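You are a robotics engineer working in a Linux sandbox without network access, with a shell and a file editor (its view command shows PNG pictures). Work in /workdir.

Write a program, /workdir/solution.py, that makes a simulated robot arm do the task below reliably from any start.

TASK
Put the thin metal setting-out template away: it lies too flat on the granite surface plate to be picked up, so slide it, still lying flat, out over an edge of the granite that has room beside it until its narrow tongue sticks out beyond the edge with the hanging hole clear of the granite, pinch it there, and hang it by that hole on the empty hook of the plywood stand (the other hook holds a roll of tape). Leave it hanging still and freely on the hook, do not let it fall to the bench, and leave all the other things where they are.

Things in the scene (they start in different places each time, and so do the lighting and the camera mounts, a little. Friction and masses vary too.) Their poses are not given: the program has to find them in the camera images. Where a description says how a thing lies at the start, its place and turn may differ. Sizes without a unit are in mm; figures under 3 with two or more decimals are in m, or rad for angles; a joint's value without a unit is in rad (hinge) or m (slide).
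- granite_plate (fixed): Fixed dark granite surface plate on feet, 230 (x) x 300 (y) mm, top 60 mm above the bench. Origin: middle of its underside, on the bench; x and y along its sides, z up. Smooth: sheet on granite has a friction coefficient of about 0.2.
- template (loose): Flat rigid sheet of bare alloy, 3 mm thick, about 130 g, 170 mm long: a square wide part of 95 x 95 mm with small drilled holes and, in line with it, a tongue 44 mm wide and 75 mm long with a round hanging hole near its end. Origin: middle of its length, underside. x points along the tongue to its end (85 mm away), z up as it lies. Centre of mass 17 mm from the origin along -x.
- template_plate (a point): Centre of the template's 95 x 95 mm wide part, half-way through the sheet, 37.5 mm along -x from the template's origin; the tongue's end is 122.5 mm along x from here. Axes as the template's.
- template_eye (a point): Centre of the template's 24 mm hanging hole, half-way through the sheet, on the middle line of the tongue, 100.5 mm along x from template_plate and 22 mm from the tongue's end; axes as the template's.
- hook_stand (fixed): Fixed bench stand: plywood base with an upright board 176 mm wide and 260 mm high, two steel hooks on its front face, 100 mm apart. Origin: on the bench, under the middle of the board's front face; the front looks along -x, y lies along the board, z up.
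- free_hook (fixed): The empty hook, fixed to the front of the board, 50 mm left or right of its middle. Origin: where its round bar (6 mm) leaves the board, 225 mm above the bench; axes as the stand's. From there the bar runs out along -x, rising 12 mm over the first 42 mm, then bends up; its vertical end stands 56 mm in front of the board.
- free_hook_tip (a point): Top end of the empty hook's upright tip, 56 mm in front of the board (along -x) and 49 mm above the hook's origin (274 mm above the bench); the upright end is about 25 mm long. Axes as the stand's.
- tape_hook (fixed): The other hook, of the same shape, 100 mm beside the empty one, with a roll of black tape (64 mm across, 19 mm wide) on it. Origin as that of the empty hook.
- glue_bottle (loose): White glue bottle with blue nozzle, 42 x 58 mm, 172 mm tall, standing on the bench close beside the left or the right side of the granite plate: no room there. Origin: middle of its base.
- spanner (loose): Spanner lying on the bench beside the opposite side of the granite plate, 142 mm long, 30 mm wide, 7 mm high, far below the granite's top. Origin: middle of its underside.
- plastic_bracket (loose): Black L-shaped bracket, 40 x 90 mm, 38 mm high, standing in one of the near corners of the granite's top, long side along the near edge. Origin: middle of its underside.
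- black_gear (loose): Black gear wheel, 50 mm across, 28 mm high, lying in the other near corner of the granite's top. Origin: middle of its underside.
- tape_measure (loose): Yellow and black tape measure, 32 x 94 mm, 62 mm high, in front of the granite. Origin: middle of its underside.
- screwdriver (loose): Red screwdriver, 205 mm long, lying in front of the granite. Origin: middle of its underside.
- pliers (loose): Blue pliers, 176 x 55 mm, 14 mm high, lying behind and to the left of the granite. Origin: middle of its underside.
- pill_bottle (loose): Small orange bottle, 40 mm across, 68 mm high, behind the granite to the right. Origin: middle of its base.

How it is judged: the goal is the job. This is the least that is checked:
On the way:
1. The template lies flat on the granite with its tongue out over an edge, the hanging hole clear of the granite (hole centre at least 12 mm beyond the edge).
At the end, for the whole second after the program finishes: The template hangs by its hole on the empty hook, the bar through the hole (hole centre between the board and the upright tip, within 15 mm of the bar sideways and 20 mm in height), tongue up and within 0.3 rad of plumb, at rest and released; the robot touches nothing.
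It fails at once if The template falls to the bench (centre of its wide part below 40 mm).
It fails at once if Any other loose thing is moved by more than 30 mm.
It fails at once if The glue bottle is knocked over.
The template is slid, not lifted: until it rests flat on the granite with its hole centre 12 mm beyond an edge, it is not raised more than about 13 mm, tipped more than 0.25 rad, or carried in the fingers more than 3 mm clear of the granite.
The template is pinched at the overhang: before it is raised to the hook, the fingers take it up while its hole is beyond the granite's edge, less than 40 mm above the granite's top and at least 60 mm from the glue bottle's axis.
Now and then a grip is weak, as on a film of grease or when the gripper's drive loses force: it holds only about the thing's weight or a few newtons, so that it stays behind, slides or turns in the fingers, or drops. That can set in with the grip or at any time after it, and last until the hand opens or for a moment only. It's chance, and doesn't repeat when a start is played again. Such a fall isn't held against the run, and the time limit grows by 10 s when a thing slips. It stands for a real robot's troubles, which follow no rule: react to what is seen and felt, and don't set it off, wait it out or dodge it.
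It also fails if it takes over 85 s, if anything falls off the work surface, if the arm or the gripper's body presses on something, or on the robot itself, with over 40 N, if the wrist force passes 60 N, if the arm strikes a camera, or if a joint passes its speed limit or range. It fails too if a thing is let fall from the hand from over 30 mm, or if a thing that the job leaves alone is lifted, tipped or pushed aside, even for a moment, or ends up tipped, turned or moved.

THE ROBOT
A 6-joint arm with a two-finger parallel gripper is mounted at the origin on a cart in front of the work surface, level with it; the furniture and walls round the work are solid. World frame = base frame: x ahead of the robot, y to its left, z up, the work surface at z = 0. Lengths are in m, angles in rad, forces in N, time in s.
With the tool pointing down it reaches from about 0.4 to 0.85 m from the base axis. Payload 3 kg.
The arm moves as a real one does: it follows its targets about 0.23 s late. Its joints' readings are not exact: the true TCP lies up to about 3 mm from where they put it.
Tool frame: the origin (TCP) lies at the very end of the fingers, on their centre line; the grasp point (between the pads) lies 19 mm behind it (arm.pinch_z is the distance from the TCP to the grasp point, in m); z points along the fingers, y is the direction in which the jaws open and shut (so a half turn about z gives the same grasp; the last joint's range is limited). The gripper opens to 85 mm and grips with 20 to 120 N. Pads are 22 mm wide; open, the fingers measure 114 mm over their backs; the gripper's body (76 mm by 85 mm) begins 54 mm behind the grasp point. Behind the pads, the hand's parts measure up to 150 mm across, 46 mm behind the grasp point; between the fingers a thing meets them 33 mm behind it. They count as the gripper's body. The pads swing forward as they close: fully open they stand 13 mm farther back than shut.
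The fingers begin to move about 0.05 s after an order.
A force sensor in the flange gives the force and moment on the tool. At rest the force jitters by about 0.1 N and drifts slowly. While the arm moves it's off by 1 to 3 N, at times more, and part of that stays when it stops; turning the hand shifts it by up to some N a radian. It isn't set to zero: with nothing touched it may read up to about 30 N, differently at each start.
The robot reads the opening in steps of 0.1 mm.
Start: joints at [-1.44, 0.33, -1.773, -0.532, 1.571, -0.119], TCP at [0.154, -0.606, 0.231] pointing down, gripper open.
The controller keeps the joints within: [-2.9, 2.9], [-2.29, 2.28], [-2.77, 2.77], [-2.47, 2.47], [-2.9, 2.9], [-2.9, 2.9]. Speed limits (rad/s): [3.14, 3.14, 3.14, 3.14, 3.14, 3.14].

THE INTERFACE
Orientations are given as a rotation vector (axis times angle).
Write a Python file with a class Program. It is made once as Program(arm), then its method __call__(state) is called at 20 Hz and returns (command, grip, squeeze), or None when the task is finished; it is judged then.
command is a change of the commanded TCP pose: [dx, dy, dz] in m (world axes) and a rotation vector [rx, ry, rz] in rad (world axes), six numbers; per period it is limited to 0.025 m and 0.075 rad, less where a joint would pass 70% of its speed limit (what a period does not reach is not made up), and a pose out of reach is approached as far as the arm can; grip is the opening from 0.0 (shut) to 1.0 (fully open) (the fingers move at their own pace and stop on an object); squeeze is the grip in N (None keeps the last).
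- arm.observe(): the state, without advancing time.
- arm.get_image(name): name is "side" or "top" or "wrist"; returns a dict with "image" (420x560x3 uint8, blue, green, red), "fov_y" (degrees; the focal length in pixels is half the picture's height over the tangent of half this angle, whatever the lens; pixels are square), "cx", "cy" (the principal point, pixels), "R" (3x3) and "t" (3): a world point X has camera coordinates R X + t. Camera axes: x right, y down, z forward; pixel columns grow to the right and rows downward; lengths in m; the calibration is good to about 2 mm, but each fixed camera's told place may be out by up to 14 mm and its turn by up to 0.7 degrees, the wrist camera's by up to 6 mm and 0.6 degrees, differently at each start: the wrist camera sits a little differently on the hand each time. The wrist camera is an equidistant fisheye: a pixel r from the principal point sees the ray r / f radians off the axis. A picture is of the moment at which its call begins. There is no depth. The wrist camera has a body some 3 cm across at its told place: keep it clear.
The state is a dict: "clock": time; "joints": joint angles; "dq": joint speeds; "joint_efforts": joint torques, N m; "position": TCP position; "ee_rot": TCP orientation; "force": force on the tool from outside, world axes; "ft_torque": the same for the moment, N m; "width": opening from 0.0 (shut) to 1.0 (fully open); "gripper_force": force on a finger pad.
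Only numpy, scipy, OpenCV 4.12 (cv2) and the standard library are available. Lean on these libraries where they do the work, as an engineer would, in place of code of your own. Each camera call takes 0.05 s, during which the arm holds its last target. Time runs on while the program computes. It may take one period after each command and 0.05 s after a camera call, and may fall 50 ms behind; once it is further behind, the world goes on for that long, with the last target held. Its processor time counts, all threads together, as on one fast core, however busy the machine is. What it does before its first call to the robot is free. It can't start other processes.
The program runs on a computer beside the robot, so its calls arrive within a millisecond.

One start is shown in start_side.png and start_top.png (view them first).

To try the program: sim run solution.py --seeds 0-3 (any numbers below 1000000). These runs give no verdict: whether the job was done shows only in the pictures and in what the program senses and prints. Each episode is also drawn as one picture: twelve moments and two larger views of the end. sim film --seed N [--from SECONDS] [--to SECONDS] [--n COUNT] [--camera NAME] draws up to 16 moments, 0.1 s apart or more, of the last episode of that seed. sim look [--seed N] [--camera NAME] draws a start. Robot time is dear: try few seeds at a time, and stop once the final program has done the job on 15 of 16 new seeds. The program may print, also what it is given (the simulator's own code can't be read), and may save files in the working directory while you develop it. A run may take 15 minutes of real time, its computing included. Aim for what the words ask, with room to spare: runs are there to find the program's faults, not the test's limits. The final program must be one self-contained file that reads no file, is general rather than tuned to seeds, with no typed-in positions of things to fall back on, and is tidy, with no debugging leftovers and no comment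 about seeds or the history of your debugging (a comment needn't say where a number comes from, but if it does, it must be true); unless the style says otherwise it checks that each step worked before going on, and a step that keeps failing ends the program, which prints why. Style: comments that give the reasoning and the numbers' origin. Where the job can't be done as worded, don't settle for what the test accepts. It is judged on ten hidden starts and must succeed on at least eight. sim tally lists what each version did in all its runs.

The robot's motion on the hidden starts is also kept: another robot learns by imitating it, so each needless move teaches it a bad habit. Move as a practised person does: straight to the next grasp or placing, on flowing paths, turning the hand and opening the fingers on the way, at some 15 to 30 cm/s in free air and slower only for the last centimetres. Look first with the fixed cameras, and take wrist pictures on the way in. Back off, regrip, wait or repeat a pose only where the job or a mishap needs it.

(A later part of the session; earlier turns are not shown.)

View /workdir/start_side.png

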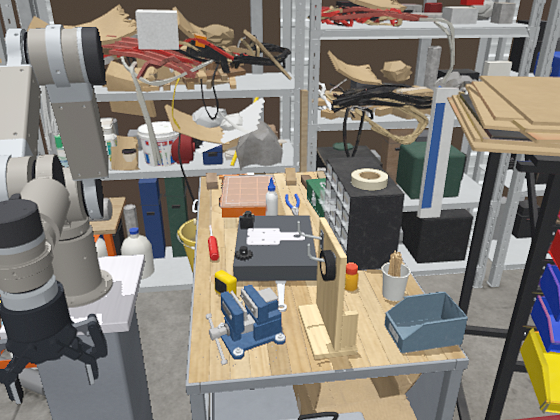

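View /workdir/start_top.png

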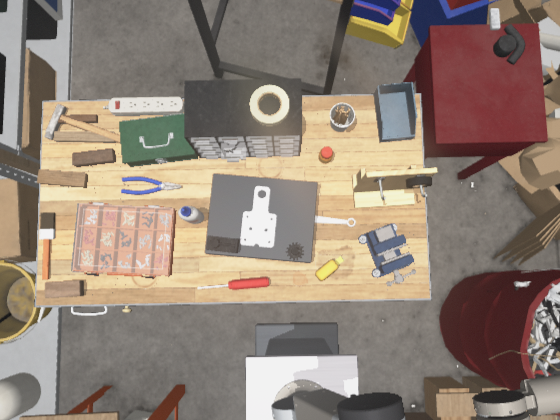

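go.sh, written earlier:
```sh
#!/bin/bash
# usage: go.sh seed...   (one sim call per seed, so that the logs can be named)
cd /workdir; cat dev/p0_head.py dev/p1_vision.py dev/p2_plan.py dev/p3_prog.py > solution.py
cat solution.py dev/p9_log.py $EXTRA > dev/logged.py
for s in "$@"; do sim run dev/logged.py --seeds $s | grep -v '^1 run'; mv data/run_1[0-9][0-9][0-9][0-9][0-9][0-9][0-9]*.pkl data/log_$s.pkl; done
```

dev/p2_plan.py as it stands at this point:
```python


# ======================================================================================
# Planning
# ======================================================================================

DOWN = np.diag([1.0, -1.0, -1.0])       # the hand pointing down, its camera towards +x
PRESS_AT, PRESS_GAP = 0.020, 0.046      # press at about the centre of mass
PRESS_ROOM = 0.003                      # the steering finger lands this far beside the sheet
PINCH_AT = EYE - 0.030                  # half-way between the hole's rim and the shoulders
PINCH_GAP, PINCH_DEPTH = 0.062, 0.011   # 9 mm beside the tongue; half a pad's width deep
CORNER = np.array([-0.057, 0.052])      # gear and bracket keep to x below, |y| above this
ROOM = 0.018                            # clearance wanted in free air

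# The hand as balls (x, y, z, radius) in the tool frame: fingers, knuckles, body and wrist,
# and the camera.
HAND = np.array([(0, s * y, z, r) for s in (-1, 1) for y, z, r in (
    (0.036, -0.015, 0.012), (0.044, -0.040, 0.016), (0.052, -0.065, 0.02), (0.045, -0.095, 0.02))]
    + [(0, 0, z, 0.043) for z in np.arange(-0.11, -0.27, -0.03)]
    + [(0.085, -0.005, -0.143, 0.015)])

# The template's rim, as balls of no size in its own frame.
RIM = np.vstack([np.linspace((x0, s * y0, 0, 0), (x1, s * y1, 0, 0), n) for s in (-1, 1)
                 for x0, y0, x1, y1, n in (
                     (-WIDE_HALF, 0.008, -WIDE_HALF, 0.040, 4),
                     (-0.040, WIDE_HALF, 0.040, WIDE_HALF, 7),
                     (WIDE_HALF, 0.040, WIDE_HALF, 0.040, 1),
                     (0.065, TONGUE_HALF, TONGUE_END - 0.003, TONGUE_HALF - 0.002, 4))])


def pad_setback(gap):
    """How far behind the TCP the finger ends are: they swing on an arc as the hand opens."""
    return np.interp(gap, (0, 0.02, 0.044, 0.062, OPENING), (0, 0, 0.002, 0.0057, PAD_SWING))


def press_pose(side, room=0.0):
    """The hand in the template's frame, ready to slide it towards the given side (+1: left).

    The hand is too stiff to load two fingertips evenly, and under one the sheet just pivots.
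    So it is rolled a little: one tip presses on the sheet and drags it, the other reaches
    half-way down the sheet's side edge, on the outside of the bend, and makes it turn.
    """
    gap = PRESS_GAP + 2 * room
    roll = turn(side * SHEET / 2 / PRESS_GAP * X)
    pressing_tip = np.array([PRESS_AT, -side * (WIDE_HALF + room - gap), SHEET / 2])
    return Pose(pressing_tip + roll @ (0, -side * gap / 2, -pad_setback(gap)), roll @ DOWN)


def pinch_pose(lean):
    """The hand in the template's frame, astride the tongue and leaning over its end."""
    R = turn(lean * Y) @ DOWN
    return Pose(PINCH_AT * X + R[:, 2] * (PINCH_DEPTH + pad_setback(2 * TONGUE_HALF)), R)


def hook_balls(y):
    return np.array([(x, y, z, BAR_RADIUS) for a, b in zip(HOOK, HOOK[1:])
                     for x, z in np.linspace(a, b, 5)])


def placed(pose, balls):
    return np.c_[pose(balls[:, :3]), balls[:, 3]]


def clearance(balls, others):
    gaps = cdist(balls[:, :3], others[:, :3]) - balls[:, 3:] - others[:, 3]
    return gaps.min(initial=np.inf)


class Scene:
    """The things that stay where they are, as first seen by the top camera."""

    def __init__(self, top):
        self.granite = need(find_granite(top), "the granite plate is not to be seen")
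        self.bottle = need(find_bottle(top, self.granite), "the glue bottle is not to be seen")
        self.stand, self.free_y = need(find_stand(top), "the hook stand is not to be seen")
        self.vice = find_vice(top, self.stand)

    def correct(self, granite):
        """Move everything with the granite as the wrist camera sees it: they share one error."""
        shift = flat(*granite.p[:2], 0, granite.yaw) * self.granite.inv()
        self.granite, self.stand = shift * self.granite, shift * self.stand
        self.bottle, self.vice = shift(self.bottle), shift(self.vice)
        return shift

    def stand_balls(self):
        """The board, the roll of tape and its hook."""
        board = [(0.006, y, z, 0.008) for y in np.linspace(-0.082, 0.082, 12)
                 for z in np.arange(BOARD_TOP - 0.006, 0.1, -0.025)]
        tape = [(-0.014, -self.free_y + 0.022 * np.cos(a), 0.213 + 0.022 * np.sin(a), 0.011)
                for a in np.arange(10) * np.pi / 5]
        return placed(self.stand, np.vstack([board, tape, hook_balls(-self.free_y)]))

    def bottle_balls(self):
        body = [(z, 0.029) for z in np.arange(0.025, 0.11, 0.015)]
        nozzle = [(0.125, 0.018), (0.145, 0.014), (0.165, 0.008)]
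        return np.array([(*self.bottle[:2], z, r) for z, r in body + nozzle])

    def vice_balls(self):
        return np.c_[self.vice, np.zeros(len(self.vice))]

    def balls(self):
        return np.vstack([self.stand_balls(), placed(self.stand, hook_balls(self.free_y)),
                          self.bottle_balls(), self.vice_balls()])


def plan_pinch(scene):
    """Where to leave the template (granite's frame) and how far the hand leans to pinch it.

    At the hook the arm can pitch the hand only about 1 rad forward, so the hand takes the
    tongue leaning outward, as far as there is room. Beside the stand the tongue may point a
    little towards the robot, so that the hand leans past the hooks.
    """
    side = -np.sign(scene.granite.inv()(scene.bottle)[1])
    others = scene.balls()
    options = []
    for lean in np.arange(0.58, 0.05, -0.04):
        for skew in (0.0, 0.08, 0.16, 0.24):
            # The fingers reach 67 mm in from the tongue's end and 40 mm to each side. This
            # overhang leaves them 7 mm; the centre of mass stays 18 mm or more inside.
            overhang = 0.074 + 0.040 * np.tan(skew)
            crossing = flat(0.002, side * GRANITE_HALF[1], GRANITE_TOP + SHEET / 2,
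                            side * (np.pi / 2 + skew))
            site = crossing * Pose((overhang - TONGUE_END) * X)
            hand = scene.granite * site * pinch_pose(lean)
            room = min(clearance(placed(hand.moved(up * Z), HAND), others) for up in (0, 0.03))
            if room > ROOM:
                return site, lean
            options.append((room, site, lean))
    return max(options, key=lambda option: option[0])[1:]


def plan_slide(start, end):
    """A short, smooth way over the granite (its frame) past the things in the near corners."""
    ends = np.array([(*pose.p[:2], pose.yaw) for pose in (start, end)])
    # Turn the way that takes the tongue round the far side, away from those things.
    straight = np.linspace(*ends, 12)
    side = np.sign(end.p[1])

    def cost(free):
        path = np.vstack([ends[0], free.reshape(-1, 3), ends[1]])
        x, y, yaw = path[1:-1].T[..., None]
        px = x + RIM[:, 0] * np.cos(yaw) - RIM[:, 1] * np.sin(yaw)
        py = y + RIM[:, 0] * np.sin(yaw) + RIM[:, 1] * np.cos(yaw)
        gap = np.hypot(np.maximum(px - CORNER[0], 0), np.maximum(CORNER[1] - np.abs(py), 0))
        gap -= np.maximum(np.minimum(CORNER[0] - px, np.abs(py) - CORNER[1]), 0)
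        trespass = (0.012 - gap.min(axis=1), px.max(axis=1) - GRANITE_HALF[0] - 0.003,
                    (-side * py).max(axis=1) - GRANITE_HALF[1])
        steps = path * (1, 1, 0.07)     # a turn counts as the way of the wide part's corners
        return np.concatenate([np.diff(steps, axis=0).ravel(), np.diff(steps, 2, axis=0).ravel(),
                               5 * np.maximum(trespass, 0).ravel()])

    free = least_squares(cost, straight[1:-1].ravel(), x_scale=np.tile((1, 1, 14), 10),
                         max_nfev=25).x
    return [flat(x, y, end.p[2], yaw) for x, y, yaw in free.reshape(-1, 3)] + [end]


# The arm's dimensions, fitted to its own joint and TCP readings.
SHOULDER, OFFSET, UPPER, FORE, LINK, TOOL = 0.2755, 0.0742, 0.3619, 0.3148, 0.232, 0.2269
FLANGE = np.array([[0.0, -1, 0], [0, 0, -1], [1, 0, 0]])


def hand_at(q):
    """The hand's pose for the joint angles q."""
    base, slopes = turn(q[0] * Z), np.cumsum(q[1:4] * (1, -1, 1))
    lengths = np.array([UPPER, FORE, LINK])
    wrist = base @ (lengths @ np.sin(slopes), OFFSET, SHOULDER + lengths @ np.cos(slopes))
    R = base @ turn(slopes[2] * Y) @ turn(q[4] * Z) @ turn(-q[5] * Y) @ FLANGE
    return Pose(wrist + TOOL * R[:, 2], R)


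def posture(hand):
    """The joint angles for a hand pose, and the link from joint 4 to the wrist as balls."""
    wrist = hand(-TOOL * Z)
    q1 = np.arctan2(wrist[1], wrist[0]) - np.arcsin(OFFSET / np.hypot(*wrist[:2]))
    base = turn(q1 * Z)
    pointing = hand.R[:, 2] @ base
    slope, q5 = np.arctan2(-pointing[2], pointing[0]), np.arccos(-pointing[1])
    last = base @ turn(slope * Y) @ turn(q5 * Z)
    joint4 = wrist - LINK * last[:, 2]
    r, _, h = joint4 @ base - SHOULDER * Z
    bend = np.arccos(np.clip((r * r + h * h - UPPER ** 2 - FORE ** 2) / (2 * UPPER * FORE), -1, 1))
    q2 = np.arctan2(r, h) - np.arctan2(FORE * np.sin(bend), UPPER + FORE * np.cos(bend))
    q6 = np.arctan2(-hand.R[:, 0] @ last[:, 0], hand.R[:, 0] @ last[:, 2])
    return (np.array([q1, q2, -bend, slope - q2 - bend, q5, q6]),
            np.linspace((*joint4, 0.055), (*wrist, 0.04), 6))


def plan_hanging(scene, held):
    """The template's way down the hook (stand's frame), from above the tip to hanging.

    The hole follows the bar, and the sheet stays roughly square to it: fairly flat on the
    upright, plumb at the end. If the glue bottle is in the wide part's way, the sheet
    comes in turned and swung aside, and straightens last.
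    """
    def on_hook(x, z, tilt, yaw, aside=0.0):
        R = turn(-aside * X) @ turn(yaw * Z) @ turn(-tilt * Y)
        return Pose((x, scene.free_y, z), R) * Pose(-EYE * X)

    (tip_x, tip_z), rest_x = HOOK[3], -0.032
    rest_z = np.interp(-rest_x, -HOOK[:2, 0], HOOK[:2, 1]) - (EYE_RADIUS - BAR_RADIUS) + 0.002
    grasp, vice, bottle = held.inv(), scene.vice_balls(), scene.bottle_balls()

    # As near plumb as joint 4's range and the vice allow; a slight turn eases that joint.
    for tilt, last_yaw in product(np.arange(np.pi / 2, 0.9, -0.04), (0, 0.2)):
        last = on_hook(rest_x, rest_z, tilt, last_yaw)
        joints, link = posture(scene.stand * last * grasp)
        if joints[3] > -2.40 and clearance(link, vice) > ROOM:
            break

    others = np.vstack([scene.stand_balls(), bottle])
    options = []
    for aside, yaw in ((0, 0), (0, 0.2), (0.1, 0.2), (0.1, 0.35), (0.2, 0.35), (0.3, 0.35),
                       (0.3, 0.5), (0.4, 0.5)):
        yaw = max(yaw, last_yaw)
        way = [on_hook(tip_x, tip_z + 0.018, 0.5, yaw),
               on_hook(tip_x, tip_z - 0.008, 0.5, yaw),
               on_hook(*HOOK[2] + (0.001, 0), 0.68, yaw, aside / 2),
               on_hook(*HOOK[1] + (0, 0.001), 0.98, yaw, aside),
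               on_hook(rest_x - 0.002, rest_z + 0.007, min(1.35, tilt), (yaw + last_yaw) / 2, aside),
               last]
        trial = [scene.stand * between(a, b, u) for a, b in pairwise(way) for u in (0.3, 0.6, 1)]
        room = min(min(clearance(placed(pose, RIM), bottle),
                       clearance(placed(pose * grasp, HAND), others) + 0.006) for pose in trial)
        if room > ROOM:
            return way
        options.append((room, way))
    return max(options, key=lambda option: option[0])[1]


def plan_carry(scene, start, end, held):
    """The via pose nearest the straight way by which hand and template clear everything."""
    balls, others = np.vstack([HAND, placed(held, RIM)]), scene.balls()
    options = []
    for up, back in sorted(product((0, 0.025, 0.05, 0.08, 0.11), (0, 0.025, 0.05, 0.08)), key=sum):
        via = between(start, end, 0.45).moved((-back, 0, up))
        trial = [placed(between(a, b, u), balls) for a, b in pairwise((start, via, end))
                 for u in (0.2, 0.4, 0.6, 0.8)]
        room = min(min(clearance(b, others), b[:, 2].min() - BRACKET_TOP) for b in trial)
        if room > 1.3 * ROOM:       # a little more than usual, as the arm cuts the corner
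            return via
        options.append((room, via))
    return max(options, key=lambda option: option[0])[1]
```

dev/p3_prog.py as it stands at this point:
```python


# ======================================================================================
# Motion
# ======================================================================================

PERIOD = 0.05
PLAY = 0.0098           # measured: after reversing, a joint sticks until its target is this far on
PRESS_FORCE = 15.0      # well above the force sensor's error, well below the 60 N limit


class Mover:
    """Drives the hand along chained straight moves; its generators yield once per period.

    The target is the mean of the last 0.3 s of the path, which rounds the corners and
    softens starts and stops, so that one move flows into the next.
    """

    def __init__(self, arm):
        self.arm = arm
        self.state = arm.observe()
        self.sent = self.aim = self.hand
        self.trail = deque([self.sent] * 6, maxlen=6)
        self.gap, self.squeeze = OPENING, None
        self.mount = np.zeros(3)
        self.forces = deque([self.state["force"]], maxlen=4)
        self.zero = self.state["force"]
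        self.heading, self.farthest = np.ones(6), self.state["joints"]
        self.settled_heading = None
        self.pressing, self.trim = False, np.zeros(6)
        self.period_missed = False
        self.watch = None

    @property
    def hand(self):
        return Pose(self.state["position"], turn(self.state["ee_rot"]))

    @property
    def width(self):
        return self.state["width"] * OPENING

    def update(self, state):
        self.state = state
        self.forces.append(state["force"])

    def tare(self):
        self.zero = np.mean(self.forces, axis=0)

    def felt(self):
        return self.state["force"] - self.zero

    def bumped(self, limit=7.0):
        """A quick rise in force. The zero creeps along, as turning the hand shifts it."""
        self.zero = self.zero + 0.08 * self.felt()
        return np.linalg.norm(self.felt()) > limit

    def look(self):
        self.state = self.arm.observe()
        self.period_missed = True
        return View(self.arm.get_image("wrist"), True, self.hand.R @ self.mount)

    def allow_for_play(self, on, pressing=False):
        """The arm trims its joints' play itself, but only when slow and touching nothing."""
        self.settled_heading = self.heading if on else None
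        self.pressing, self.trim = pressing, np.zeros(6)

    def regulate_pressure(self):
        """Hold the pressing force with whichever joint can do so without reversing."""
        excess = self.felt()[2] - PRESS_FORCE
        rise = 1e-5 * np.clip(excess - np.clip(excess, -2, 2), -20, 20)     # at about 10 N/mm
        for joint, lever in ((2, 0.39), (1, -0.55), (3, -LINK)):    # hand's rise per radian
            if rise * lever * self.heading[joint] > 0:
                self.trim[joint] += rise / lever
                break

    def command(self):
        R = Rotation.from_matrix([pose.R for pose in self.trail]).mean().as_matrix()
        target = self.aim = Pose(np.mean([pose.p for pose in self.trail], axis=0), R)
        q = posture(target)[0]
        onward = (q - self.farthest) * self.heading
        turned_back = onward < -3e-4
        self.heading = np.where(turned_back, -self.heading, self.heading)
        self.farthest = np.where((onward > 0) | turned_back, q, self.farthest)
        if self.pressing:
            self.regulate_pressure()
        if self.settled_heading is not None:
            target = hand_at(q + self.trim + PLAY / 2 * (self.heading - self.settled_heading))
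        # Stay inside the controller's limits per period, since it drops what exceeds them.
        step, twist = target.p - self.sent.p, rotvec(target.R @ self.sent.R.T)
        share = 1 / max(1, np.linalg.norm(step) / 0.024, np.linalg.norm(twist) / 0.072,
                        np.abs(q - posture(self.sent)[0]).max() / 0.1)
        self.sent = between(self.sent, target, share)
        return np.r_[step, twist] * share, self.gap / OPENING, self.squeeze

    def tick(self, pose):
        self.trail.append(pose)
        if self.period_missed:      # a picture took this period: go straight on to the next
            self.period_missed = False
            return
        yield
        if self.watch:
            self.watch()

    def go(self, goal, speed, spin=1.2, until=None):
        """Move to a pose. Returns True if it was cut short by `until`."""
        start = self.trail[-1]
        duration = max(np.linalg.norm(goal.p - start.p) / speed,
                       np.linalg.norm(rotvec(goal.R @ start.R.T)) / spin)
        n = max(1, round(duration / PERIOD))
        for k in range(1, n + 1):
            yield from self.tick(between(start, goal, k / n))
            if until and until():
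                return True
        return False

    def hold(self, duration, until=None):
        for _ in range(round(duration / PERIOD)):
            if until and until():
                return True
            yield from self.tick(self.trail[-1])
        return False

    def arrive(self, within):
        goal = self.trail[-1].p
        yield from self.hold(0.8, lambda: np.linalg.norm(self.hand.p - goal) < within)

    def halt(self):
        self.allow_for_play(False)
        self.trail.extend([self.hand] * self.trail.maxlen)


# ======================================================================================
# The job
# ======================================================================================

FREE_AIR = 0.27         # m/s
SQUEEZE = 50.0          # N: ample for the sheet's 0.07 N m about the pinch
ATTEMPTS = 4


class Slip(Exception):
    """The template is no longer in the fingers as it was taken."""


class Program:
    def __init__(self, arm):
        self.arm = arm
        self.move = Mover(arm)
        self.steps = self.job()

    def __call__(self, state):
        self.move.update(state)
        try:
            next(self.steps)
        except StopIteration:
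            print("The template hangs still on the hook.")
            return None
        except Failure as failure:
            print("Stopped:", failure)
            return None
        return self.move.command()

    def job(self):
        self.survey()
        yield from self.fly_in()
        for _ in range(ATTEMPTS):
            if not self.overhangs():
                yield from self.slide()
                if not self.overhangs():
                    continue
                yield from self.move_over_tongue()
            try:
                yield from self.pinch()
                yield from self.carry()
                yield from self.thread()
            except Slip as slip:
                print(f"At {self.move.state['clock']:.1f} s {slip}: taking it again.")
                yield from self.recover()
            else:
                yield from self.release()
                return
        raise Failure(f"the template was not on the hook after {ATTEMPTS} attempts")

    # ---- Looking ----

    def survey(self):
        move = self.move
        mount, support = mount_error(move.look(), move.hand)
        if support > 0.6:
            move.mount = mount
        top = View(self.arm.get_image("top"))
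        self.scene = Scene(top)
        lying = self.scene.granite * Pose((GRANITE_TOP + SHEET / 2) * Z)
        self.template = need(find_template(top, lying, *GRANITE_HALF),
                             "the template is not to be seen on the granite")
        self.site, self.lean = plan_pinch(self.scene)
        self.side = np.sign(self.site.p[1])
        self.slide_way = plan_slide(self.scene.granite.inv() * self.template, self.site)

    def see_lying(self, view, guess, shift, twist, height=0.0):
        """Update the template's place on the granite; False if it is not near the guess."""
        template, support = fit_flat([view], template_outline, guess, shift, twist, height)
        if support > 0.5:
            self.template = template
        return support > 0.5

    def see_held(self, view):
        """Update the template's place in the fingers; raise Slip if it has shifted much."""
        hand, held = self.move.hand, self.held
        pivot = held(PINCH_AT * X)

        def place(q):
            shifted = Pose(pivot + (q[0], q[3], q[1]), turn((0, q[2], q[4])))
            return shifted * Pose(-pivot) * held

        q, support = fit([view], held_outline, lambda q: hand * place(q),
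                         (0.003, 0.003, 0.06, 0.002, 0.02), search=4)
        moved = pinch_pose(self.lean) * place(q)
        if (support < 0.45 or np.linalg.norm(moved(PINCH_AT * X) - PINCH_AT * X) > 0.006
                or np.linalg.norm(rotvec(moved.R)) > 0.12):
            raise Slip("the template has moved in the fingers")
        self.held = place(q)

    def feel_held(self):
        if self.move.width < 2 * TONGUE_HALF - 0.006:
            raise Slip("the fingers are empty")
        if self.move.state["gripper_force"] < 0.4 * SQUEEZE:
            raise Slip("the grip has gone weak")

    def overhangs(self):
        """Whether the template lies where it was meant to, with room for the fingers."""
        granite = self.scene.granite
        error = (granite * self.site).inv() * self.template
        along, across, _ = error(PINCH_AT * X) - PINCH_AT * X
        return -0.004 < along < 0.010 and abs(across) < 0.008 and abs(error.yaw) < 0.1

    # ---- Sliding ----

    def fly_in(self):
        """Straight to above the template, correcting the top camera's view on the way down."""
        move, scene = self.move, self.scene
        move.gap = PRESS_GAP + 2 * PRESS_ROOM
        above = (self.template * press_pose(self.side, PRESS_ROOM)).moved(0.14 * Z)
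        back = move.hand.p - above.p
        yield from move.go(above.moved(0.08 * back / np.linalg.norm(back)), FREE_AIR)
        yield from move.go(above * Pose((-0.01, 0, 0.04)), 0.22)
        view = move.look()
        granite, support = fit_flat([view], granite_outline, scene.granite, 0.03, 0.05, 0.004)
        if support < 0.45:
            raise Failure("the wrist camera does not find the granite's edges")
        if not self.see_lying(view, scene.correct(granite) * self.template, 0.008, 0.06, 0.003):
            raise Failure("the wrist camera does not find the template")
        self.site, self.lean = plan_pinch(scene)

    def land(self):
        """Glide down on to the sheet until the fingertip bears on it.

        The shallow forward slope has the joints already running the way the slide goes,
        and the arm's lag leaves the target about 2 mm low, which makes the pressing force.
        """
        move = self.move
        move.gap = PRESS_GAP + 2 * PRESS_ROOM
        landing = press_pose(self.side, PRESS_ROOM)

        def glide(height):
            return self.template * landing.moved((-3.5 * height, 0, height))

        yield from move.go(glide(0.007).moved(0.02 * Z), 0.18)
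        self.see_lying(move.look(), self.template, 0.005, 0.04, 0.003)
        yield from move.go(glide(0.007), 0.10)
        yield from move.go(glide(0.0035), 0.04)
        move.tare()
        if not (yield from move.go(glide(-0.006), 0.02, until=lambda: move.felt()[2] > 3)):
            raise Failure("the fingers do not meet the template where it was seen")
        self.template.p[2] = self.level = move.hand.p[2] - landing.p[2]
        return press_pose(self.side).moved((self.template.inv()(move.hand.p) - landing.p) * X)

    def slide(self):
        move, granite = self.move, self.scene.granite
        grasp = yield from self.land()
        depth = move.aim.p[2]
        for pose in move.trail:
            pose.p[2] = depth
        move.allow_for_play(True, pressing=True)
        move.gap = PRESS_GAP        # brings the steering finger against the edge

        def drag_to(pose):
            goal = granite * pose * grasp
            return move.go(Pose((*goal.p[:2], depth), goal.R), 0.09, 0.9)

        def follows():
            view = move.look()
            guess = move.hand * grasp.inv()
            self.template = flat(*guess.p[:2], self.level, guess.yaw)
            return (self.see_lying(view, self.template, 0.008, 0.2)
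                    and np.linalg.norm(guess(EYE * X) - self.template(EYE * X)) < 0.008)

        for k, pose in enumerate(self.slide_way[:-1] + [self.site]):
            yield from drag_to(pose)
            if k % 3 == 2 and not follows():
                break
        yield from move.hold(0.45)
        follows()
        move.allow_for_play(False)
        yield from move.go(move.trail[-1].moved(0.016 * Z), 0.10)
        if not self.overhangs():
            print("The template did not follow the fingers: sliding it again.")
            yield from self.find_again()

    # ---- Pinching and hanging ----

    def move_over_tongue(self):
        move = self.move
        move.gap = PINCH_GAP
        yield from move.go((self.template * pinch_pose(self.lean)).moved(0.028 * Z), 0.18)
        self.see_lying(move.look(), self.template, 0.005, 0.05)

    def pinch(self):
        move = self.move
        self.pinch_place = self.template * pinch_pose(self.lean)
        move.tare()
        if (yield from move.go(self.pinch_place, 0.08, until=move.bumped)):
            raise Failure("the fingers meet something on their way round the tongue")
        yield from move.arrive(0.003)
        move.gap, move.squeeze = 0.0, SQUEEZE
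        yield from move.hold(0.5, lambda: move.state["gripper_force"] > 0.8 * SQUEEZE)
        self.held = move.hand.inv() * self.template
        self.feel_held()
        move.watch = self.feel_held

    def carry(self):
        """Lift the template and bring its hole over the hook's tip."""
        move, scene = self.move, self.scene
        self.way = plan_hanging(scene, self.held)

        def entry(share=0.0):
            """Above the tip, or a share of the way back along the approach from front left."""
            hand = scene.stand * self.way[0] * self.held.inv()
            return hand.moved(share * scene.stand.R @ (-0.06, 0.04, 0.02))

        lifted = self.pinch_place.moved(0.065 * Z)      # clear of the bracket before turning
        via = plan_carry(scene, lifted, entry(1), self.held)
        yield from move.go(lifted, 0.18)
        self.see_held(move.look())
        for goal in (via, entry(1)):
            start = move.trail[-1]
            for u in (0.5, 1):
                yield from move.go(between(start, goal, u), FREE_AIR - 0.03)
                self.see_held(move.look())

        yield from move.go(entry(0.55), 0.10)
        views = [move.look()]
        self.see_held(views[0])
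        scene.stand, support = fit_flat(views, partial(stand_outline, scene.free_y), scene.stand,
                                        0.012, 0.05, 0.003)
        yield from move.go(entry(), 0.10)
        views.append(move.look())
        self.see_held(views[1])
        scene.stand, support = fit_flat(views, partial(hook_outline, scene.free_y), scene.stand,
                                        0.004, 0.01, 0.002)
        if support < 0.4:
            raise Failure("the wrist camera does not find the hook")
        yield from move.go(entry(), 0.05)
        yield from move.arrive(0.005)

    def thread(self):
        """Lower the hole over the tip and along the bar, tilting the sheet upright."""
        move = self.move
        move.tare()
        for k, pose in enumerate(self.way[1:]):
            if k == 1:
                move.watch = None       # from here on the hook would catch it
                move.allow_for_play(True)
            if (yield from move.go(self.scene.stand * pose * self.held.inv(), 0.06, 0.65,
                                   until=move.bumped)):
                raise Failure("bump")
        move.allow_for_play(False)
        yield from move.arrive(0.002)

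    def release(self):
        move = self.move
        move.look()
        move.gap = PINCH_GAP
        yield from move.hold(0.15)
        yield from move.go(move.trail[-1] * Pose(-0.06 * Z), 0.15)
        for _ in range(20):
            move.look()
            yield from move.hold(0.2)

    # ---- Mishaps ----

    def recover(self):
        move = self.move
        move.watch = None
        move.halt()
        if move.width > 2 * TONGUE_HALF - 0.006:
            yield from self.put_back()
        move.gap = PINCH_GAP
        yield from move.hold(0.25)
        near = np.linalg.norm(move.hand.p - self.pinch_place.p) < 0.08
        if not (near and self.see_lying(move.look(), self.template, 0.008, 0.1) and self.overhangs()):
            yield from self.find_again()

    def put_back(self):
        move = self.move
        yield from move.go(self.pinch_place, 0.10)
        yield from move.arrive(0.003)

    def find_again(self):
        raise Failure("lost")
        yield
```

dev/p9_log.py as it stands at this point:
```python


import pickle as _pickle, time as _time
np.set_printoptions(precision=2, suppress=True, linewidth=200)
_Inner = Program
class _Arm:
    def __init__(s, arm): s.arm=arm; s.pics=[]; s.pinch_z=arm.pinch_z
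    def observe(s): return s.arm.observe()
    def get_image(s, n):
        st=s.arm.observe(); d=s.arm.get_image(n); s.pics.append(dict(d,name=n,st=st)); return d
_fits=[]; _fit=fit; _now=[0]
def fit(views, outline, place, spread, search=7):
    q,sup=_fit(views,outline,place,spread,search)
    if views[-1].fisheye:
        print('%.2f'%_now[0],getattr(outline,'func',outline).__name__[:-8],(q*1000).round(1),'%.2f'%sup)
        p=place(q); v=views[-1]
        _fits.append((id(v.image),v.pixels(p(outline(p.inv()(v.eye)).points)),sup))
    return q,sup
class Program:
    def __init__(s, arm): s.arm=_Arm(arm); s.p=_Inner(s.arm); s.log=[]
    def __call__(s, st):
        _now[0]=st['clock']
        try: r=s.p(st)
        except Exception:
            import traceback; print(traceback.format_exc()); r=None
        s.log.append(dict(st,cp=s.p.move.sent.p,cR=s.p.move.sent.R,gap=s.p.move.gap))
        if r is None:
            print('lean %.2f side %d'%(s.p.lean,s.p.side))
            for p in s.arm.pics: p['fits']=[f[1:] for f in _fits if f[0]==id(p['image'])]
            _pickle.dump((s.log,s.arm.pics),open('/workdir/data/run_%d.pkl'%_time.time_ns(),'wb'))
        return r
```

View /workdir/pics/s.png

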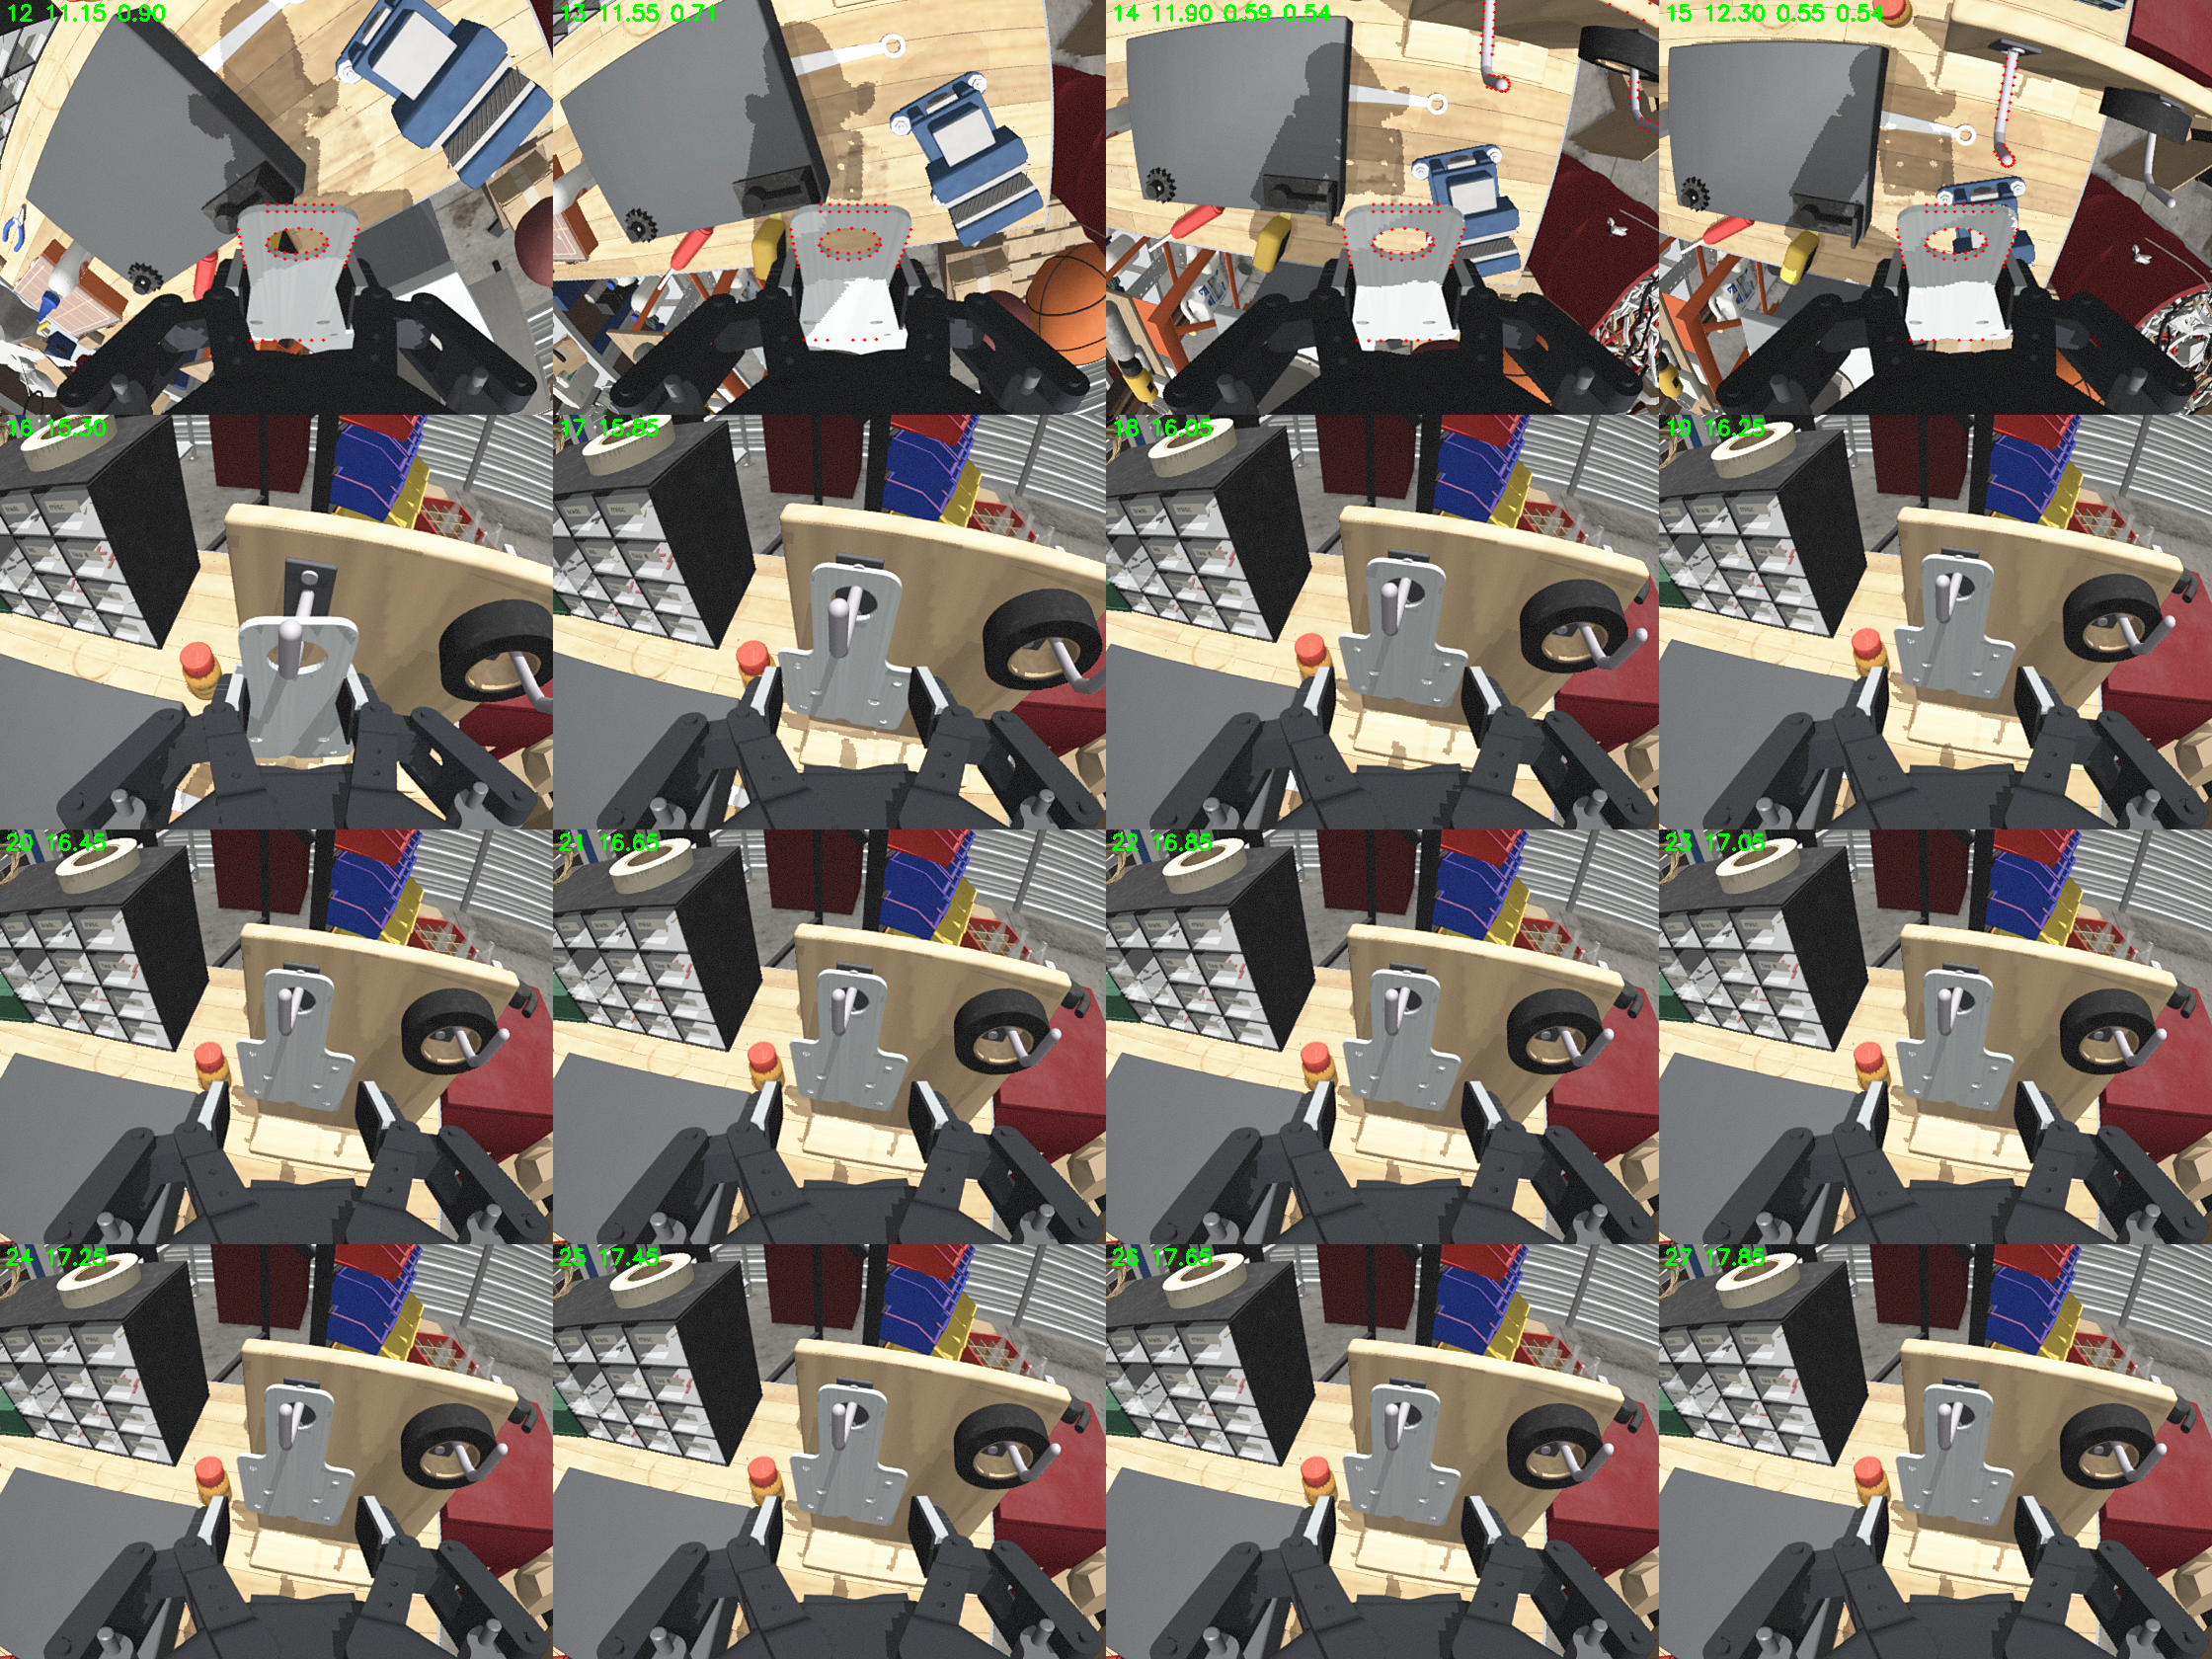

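```bash
cd /workdir && cp -r dev dev_bak1 && python3 - <<'EOF'
import re
p=open('dev/p2_plan.py').read()

old=p[p.index('def plan_pinch(scene):'):p.index('def plan_slide(')]
new='''def pinch_room(scene, template, lean):
    """The hand's clearance from everything fixed as it comes down round the tongue."""
    hand, others = template * pinch_pose(lean), scene.balls()
    return min(clearance(placed(hand.moved(up * Z), HAND), others) for up in (0, 0.03))


def plan_pinch(scene):
    """Where to leave the template (granite's frame) and how far the hand leans to pinch it.

    At the hook the arm can pitch the hand only about 1 rad forward, so the hand takes the
    tongue leaning outward, as far as there is room. Beside the stand the tongue may point a
    little towards the robot, so that the hand leans past the hooks.
    """
    side = -np.sign(scene.granite.inv()(scene.bottle)[1])
    options = []
    for lean, skew in product(np.arange(0.58, 0.05, -0.04), (0.0, 0.08, 0.16, 0.24)):
        # This leaves the fingers 7 mm from the granite, the centre of mass 18 mm or more on it.
        overhang = TONGUE_END - FINGERS[0, 0] + 0.007 + FINGERS[0, 1] * np.tan(skew)
        crossing = flat(0.002, side * GRANITE_HALF[1], GRANITE_TOP + SHEET / 2,
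                        side * (np.pi / 2 + skew))
        site = crossing * Pose((overhang - TONGUE_END) * X)
        room = pinch_room(scene, scene.granite * site, lean)
        if room > ROOM:
            return site, lean
        options.append((room, site, lean))
    return max(options, key=lambda option: option[0])[1:]


'''
p=p.replace(old,new)
p=p.replace('''CORNER = np.array''','''FINGERS = np.array([(0.0555, y, 0) for y in (0.04, -0.04)])     # their corners nearest the granite
CORNER = np.array''')

old=p[p.index('def plan_hanging('):p.index('    # As near plumb as')]
new='''def on_hook(free_y, x, z, tilt, yaw, aside=0.0):
    """The template in the stand's frame with its hole at (x, z); a tilt of pi/2 is plumb."""
    R = turn(-aside * X) @ turn(yaw * Z) @ turn(-tilt * Y)
    return Pose((x, free_y, z), R) * Pose(-EYE * X)


def hanging_height(x):
    """The height of the hole's centre when its rim rests on the bar at x."""
    return HOOK[0, 1] + x * (HOOK[1, 1] - HOOK[0, 1]) / HOOK[1, 0] - (EYE_RADIUS - BAR_RADIUS)


def plan_hanging(scene, held):
    """The template's way down the hook (stand's frame), from above the tip to hanging.

    The hole follows the bar, and the sheet stays roughly square to it: fairly flat on the
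    upright, plumb at the end. If the glue bottle is in the wide part's way, the sheet
    comes in turned and swung aside, and straightens last.
    """
    at = partial(on_hook, scene.free_y)
    # It is let go where the hand is clear of both the tip and the board, just above the bar.
    (tip_x, tip_z), rest_x = HOOK[3], -0.032
    rest_z = hanging_height(rest_x) + 0.004
    grasp, vice, bottle = held.inv(), scene.vice_balls(), scene.bottle_balls()

'''
p=p.replace(old,new)
p=p.replace("last = on_hook(rest_x","last = at(rest_x")
old=p[p.index("        way = [on_hook("):p.index("        trial = [scene.stand")]
new='''        way = [at(tip_x, tip_z + 0.018, 0.5, yaw),
               at(tip_x, tip_z - 0.008, 0.5, yaw),
               at(*HOOK[2] + (0.001, 0), 0.68, yaw, aside / 2),
               at(*HOOK[1] + (0, 0.001), 0.98, yaw, aside),
               at(rest_x - 0.002, rest_z + 0.005, min(1.35, tilt), (yaw + last_yaw) / 2, aside),
               last]
'''
p=p.replace(old,new)
open('dev/p2_plan.py','w').write(p)

p=open('dev/p3_prog.py').read()
p=p.replace('''    def halt(self):
        self.allow_for_play(False)
        self.trail.extend([self.hand] * self.trail.maxlen)
''','''    def halt(self, run_on=0.0):
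        """Stop where the hand is, or that share of the way to the target it is following."""
        self.allow_for_play(False)
        stop = between(self.hand, self.sent, run_on)
        self.trail.extend(stop.moved(0) for _ in range(self.trail.maxlen))
''')
p=p[:p.index('FREE_AIR = 0.27')]+'''FREE_AIR = 0.27         # m/s
SQUEEZE = 50.0          # N: ample for the sheet's 0.07 N m about the pinch
ATTEMPTS = 6


class Mishap(Exception):
    """A step went wrong in a way that finding the template and taking it again may mend."""


class Program:
    def __init__(self, arm):
        self.arm = arm
        self.move = Mover(arm)
        self.steps = self.job()

    def __call__(self, state):
        self.move.update(state)
        try:
            next(self.steps)
        except StopIteration:
            print("The template hangs still on the hook.")
            return None
        except Failure as failure:
            print("Stopped:", failure)
            return None
        return self.move.command()

    def job(self):
        self.survey()
        yield from self.fly_in()
        for _ in range(ATTEMPTS):
            try:
                if not self.overhangs():
                    yield from self.slide()
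                yield from self.pinch()
                yield from self.carry()
                yield from self.thread()
                yield from self.release()
                return
            except Mishap as mishap:
                print(f"At {self.move.clock:.1f} s {mishap}.")
                yield from self.recover()
        raise Failure(f"the template is not on the hook after {ATTEMPTS} attempts")

    # ---- Looking and feeling ----

    def survey(self):
        move = self.move
        mount, support = mount_error(move.look(), move.hand)
        if support > 0.6:
            move.mount = mount
        top = View(self.arm.get_image("top"))
        self.scene = Scene(top)
        self.template = need(self.find_on_granite(top),
                             "the template is not to be seen on the granite")
        self.site, self.lean = plan_pinch(self.scene)
        self.plan_slide()

    def find_on_granite(self, view):
        return find_template(view, self.scene.granite * Pose((GRANITE_TOP + SHEET / 2) * Z),
                             *GRANITE_HALF)

    def plan_slide(self):
        start = self.scene.granite.inv() * self.template
        self.slide_way = plan_slide(start, self.site)
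        self.bend = 1 if self.site.yaw > start.yaw else -1

    def see_lying(self, view, guess, shift, twist, height=0.0):
        """Update the template's place on the granite; False if it is not near the guess."""
        template, support = fit_flat([view], template_outline, guess, shift, twist, height)
        if support > 0.5:
            self.template = template
        return support > 0.5

    def overhangs(self):
        """Whether the tongue sticks out over the free edge with room for the hand round it."""
        scene = self.scene
        beyond = (scene.granite.inv() * self.template)(FINGERS)[:, 1] * np.sign(self.site.p[1])
        planned = min(pinch_room(scene, scene.granite * self.site, self.lean), ROOM)
        return (beyond.min() > GRANITE_HALF[1] + 0.002
                and pinch_room(scene, self.template, self.lean) > planned - 0.008)

    def see_held(self, view):
        """Update the template's place in the fingers, and check that it has not slipped."""
        hand, held = self.move.hand, self.held
        pivot = held(PINCH_AT * X)

        def place(q):
            shifted = Pose(pivot + (q[0], q[3], q[1]), turn((0, q[2], q[4])))
            return shifted * Pose(-pivot) * held

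        q, support = fit([view], held_outline, lambda q: hand * place(q),
                         (0.003, 0.003, 0.06, 0.002, 0.02), search=4)
        # One poor picture may be the background's doing; two running are not.
        self.unseen = 0 if support > 0.45 else self.unseen + 1
        if not self.unseen:
            self.held = place(q)
        moved = pinch_pose(self.lean) * self.held
        if (self.unseen > 1 or np.linalg.norm(moved(PINCH_AT * X) - PINCH_AT * X) > 0.007
                or np.linalg.norm(rotvec(moved.R)) > 0.12):
            raise Mishap("the template has moved in the fingers")

    def fingers_empty(self):
        return self.move.width < 2 * TONGUE_HALF - 0.006

    def watch_grip(self):
        move = self.move
        if self.fingers_empty():
            raise Mishap("the fingers are empty")
        if move.state["gripper_force"] < 0.4 * SQUEEZE:
            raise Mishap("the grip is weak")
        if move.clock - move.looked > 0.22:
            self.see_held(move.look())

    # ---- Sliding ----

    def fly_in(self):
        """Straight to above the template, correcting the top camera's view on the way down."""
        move, scene = self.move, self.scene
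        move.gap = PRESS_GAP + 2 * PRESS_ROOM
        above = (self.template * press_pose(self.bend, PRESS_ROOM)).moved(0.14 * Z)
        back = move.hand.p - above.p
        yield from move.go(above.moved(0.08 * back / np.linalg.norm(back)), FREE_AIR)
        yield from move.go(above * Pose((-0.01, 0, 0.04)), 0.22)
        view = move.look()
        granite, support = fit_flat([view], granite_outline, scene.granite, 0.03, 0.05, 0.004)
        if support < 0.45:
            raise Failure("the wrist camera does not find the granite's edges")
        if not self.see_lying(view, scene.correct(granite) * self.template, 0.008, 0.06, 0.003):
            raise Failure("the wrist camera does not find the template")
        self.site, self.lean = plan_pinch(scene)

    def land(self):
        """Glide down on to the sheet until the fingertip bears on it; returns the hold on it.

        The shallow forward slope has the joints already running the way the slide goes,
        and the arm's lag leaves the target about 2 mm low, which makes the pressing force.
        """
        move = self.move
        move.gap = PRESS_GAP + 2 * PRESS_ROOM
        landing = press_pose(self.bend, PRESS_ROOM)

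        def glide(height):
            return self.template * landing.moved((-3.5 * height, 0, height))

        yield from move.go(glide(0.007).moved(0.02 * Z), 0.18)
        self.see_lying(move.look(), self.template, 0.005, 0.04, 0.003)
        yield from move.go(glide(0.007), 0.10)
        yield from move.go(glide(0.0035), 0.04)
        move.tare()
        if not (yield from move.go(glide(-0.006), 0.02, until=lambda: move.felt()[2] > 3)):
            raise Mishap("the fingers did not meet the template where it was seen")
        self.template.p[2] = move.hand.p[2] - landing.p[2]
        return press_pose(self.bend).moved((self.template.inv()(move.hand.p) - landing.p) * X)

    def slide(self):
        move, granite = self.move, self.scene.granite
        grasp = yield from self.land()
        level, depth = self.template.p[2], move.aim.p[2]
        for pose in move.trail:
            pose.p[2] = depth
        move.allow_for_play(True, pressing=True)
        move.gap = PRESS_GAP        # brings the steering finger against the edge

        def check_that_it_follows():
            view = move.look()
            guess = move.hand * grasp.inv()
            self.template = flat(*guess.p[:2], level, guess.yaw)
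            if not (self.see_lying(view, self.template, 0.008, 0.2)
                    and np.linalg.norm(guess(EYE * X) - self.template(EYE * X)) < 0.008):
                raise Mishap("the template did not follow the fingers")

        for k, pose in enumerate(self.slide_way[:-1] + [self.site]):
            goal = granite * pose * grasp
            yield from move.go(Pose((*goal.p[:2], depth), goal.R), 0.09, 0.9)
            if k % 3 == 2:
                check_that_it_follows()
        yield from move.hold(0.45)      # the arm's lag, and the rounding of the path's end
        check_that_it_follows()
        if not self.overhangs():
            raise Mishap("the tongue has ended up without room for the fingers")
        move.allow_for_play(False)
        yield from move.go(move.trail[-1].moved(0.016 * Z), 0.10)

    # ---- Pinching and hanging ----

    def astride(self):
        """Whether the fingers stand round the tongue, or over it ready to go down."""
        x, y, z = self.move.hand.p - (self.template * pinch_pose(self.lean)).p
        return np.hypot(x, y) < 0.006 and z < 0.04

    def pinch(self):
        move = self.move
        move.gap = PINCH_GAP
        if not self.astride():
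            yield from move.go((self.template * pinch_pose(self.lean)).moved(0.028 * Z), 0.18)
            self.see_lying(move.look(), self.template, 0.005, 0.05)
        self.pinch_place = self.template * pinch_pose(self.lean)
        move.tare()
        if (yield from move.go(self.pinch_place, 0.08, until=move.bumped)):
            raise Mishap("the fingers met something on their way round the tongue")
        yield from move.arrive(0.003)
        move.gap, move.squeeze = 0.0, SQUEEZE
        yield from move.hold(0.5, lambda: move.state["gripper_force"] > 0.8 * SQUEEZE)
        self.held, self.unseen, self.passed = move.hand.inv() * self.template, 0, []
        move.watch = self.watch_grip

    def entry(self, share=0.0):
        """The hand with the hole above the tip, or a share of the way back along the approach."""
        stand = self.scene.stand
        return (stand * self.way[0] * self.held.inv()).moved(share * stand.R @ (-0.06, 0.04, 0.02))

    def carry(self):
        """Lift the template and bring it near the hook, from the front left."""
        move, scene = self.move, self.scene
        self.way = plan_hanging(scene, self.held)
        lifted = self.pinch_place.moved(0.065 * Z)      # clear of the bracket before turning
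        via = plan_carry(scene, lifted, self.entry(1), self.held)
        for goal, speed in ((lifted, 0.18), (via, 0.24), (self.entry(1), 0.24)):
            yield from move.go(goal, speed, 1.1)
            self.passed.append(goal)
        yield from move.go(self.entry(0.55), 0.10)
        scene.stand, _ = fit_flat([move.look()], partial(stand_outline, scene.free_y), scene.stand,
                                  0.012, 0.05, 0.003)

    def aim(self):
        """Bring the hole over the hook's tip, both measured in the same picture."""
        move, scene = self.move, self.scene
        yield from move.go(self.entry(), 0.10)
        for _ in range(ATTEMPTS):
            view = move.look()
            self.see_held(view)
            stand, support = fit_flat([view], partial(hook_outline, scene.free_y), scene.stand,
                                      0.005, 0.01, 0.002)
            if support > 0.4:
                scene.stand = stand
                yield from move.go(self.entry(), 0.05)
                yield from move.arrive(0.005)
                return
            yield from move.hold(0.1)
        raise Mishap("the wrist camera did not find the hook")

    def thread(self):
        """Lower the hole over the tip and along the bar, tilting the sheet upright."""
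        move, scene = self.move, self.scene
        yield from self.aim()
        move.tare()
        k, touches = 1, 0
        while k < len(self.way):
            if k == 2:
                move.watch = None       # from here on the hook would catch it
                move.allow_for_play(True)
            goal = scene.stand * self.way[k] * self.held.inv()
            if not (yield from move.go(goal, 0.06, 0.65,
                                       until=lambda: move.bumped() or self.fingers_empty())):
                k += 1
                continue
            move.halt()
            touches += 1
            hole = (scene.stand.inv() * move.hand * self.held)(EYE * X)
            if self.fingers_empty() or k == len(self.way) - 1:
                return                  # it has dropped on to the hook, or rests on the bar
            if hole[2] > HOOK[3, 1] - 0.004:
                move.watch = self.watch_grip
                raise Mishap("the hole missed the hook's tip")
            if touches > ATTEMPTS:
                raise Failure("the template jams on the hook")
            # The bar touches the hole's rim: give way to it.
            scene.stand = scene.stand.moved(0.003 * move.felt() / np.linalg.norm(move.felt()))
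            yield from move.hold(0.25)
            move.tare()
        move.allow_for_play(False)
        yield from move.arrive(0.002)

    def release(self):
        """Let go, draw back, and watch the sheet slide down the bar and come to rest."""
        move, scene = self.move, self.scene
        move.gap = PINCH_GAP
        yield from move.hold(0.15)
        yield from move.go(move.trail[-1] * Pose(-0.06 * Z), 0.15)
        yield from move.arrive(0.015)

        def place(q):
            x = -0.018 + q[0]
            return scene.stand * on_hook(scene.free_y + q[4], x, hanging_height(x) + q[5],
                                         np.pi / 2 + q[1], q[2], q[3])

        # Three pictures 0.15 s apart span nearly half a swing of this pendulum (0.7 s).
        centres, unseen, deadline = deque(maxlen=3), 0, move.clock + 30
        while move.clock < deadline:
            q, support = fit([move.look()], template_outline, place,
                             (0.018, 0.2, 0.3, 0.05, 0.003, 0.003))
            if support > 0.5:
                centres.append(place(q).p)
                unseen = 0
            else:
                centres.clear()
                unseen += 1
            if len(centres) == 3 and np.ptp(centres, axis=0).max() < 0.0007:
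                return
            if unseen > 20:
                raise Mishap("the template is not to be seen on the hook")
            yield from move.hold(0.15)
        raise Failure("the template keeps swinging on the hook")

    # ---- Mishaps ----

    def recover(self):
        """End with the hand open and clear, and the template found lying on the granite."""
        move = self.move
        gripping, move.watch = move.watch is not None, None
        move.halt(0.5 if gripping else 0.0)
        # Within 20 mm of the pinch the sheet may still lie on the granite, and pushing its
        # tongue down again would tip it off: just open.
        if gripping and not self.fingers_empty() and move.hand.p[2] > self.pinch_place.p[2] + 0.02:
            yield from self.put_back()
        if gripping:
            move.gap = PINCH_GAP
            yield from move.hold(0.3)
        near = np.linalg.norm(move.hand.p - self.template.p) < 0.16
        seen = near and self.see_lying(move.look(), self.template, 0.012, 0.15)
        if seen and gripping and self.overhangs() and self.astride():
            return
        stand = move.trail[-1]
        yield from move.go(stand.moved(max(0, GRANITE_TOP + 0.025 - stand.p[2]) * Z), 0.12)
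        if not seen:
            yield from self.find_again()
        self.plan_slide()

    def put_back(self):
        """Return the way it came, 60 mm higher as the sheet may droop, and lay it down."""
        move = self.move
        move.squeeze = 120.0
        way = [pose.moved(0.06 * Z) for pose in reversed(self.passed[:-1])]
        for goal in way + [self.pinch_place.moved(0.03 * Z)]:
            if goal.p[2] < self.pinch_place.p[2] + 0.04:
                move.squeeze = 20.0     # so that it turns flat in the fingers as its end lands
            if (yield from move.go(goal, 0.2, until=self.fingers_empty)):
                return move.halt(0.5)
        yield from move.arrive(0.01)
        move.tare()
        # It may have slid down the pads, so the hand stops short of where it took it.
        if (yield from move.go(self.pinch_place.moved(0.005 * Z), 0.05,
                               until=lambda: move.bumped(5.0) or self.fingers_empty())):
            return move.halt()
        yield from move.arrive(0.003)

    def find_again(self):
        """Look for the template from above the granite."""
        move = self.move
        lookout = self.scene.granite * Pose((-0.07, 0, BOTTLE_TOP + 0.06), DOWN)
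        yield from move.go(lookout, 0.2)
        yield from move.arrive(0.02)
        self.template = need(self.find_on_granite(move.look()),
                             "the template is no longer lying flat on the granite")
'''
p=p.replace('''    def update(self, state):''','''    @property
    def clock(self):
        return self.state["clock"]

    def update(self, state):''')
p=p.replace('''        self.period_missed = True
        return View''','''        self.period_missed, self.looked = True, self.clock
        return View''')
p=p.replace('''        self.period_missed = False
        self.watch = None''','''        self.period_missed, self.looked = False, 0.0
        self.watch = None''')
open('dev/p3_prog.py','w').write(p)
p=open('dev/p9_log.py').read()
p=p.replace("s.p.lean,s.p.side","s.p.lean,np.sign(s.p.site.p[1])")
open('dev/p9_log.py','w').write(p)
EOF
bash dev/go.sh 0
```

```text
seed 0: ran (12.93 s, 0.08 s of it while the program computed)
  peaks (forces smoothed over 0.04 s; joint_speed as a share of its limit): {'wrist_N': 22.27, 'joint_speed': 0.31}
  printed:
    0.00 pad [-1.8  3.1 -3.6] 0.96
    3.13 granite [-8.3 -0.3 13.2 -3.8] 0.98
    3.13 template [-1.1 -1.4 -3.6  0.1] 1.00
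    3.58 template [ 1.  -0.1  0.8 -0.6] 0.98
    5.73 template [ 1.2  0.3 -4.8  0. ] 0.81
    6.18 template [ 0.9  0.7 -9.1  0. ] 0.81
    6.63 template [ 0.6  1.  -9.2  0. ] 0.78
    7.38 template [ 0.2  1.2 -9.   0. ] 0.74
    8.03 template [ 0.1  2.6 18.2  0. ] 0.17
    At 9.4 s the fingers are empty.
    9.68 template [  0.8 -10.8 102.1   0. ] 0.22
    11.58 template [ -10.1    1.9 -129.1    0. ] 0.13
    Stopped: the template is no longer lying flat on the granite
    lean 0.58 side 1
seed 0 drawn, picture: /workdir/pics/film_20_0.png
```

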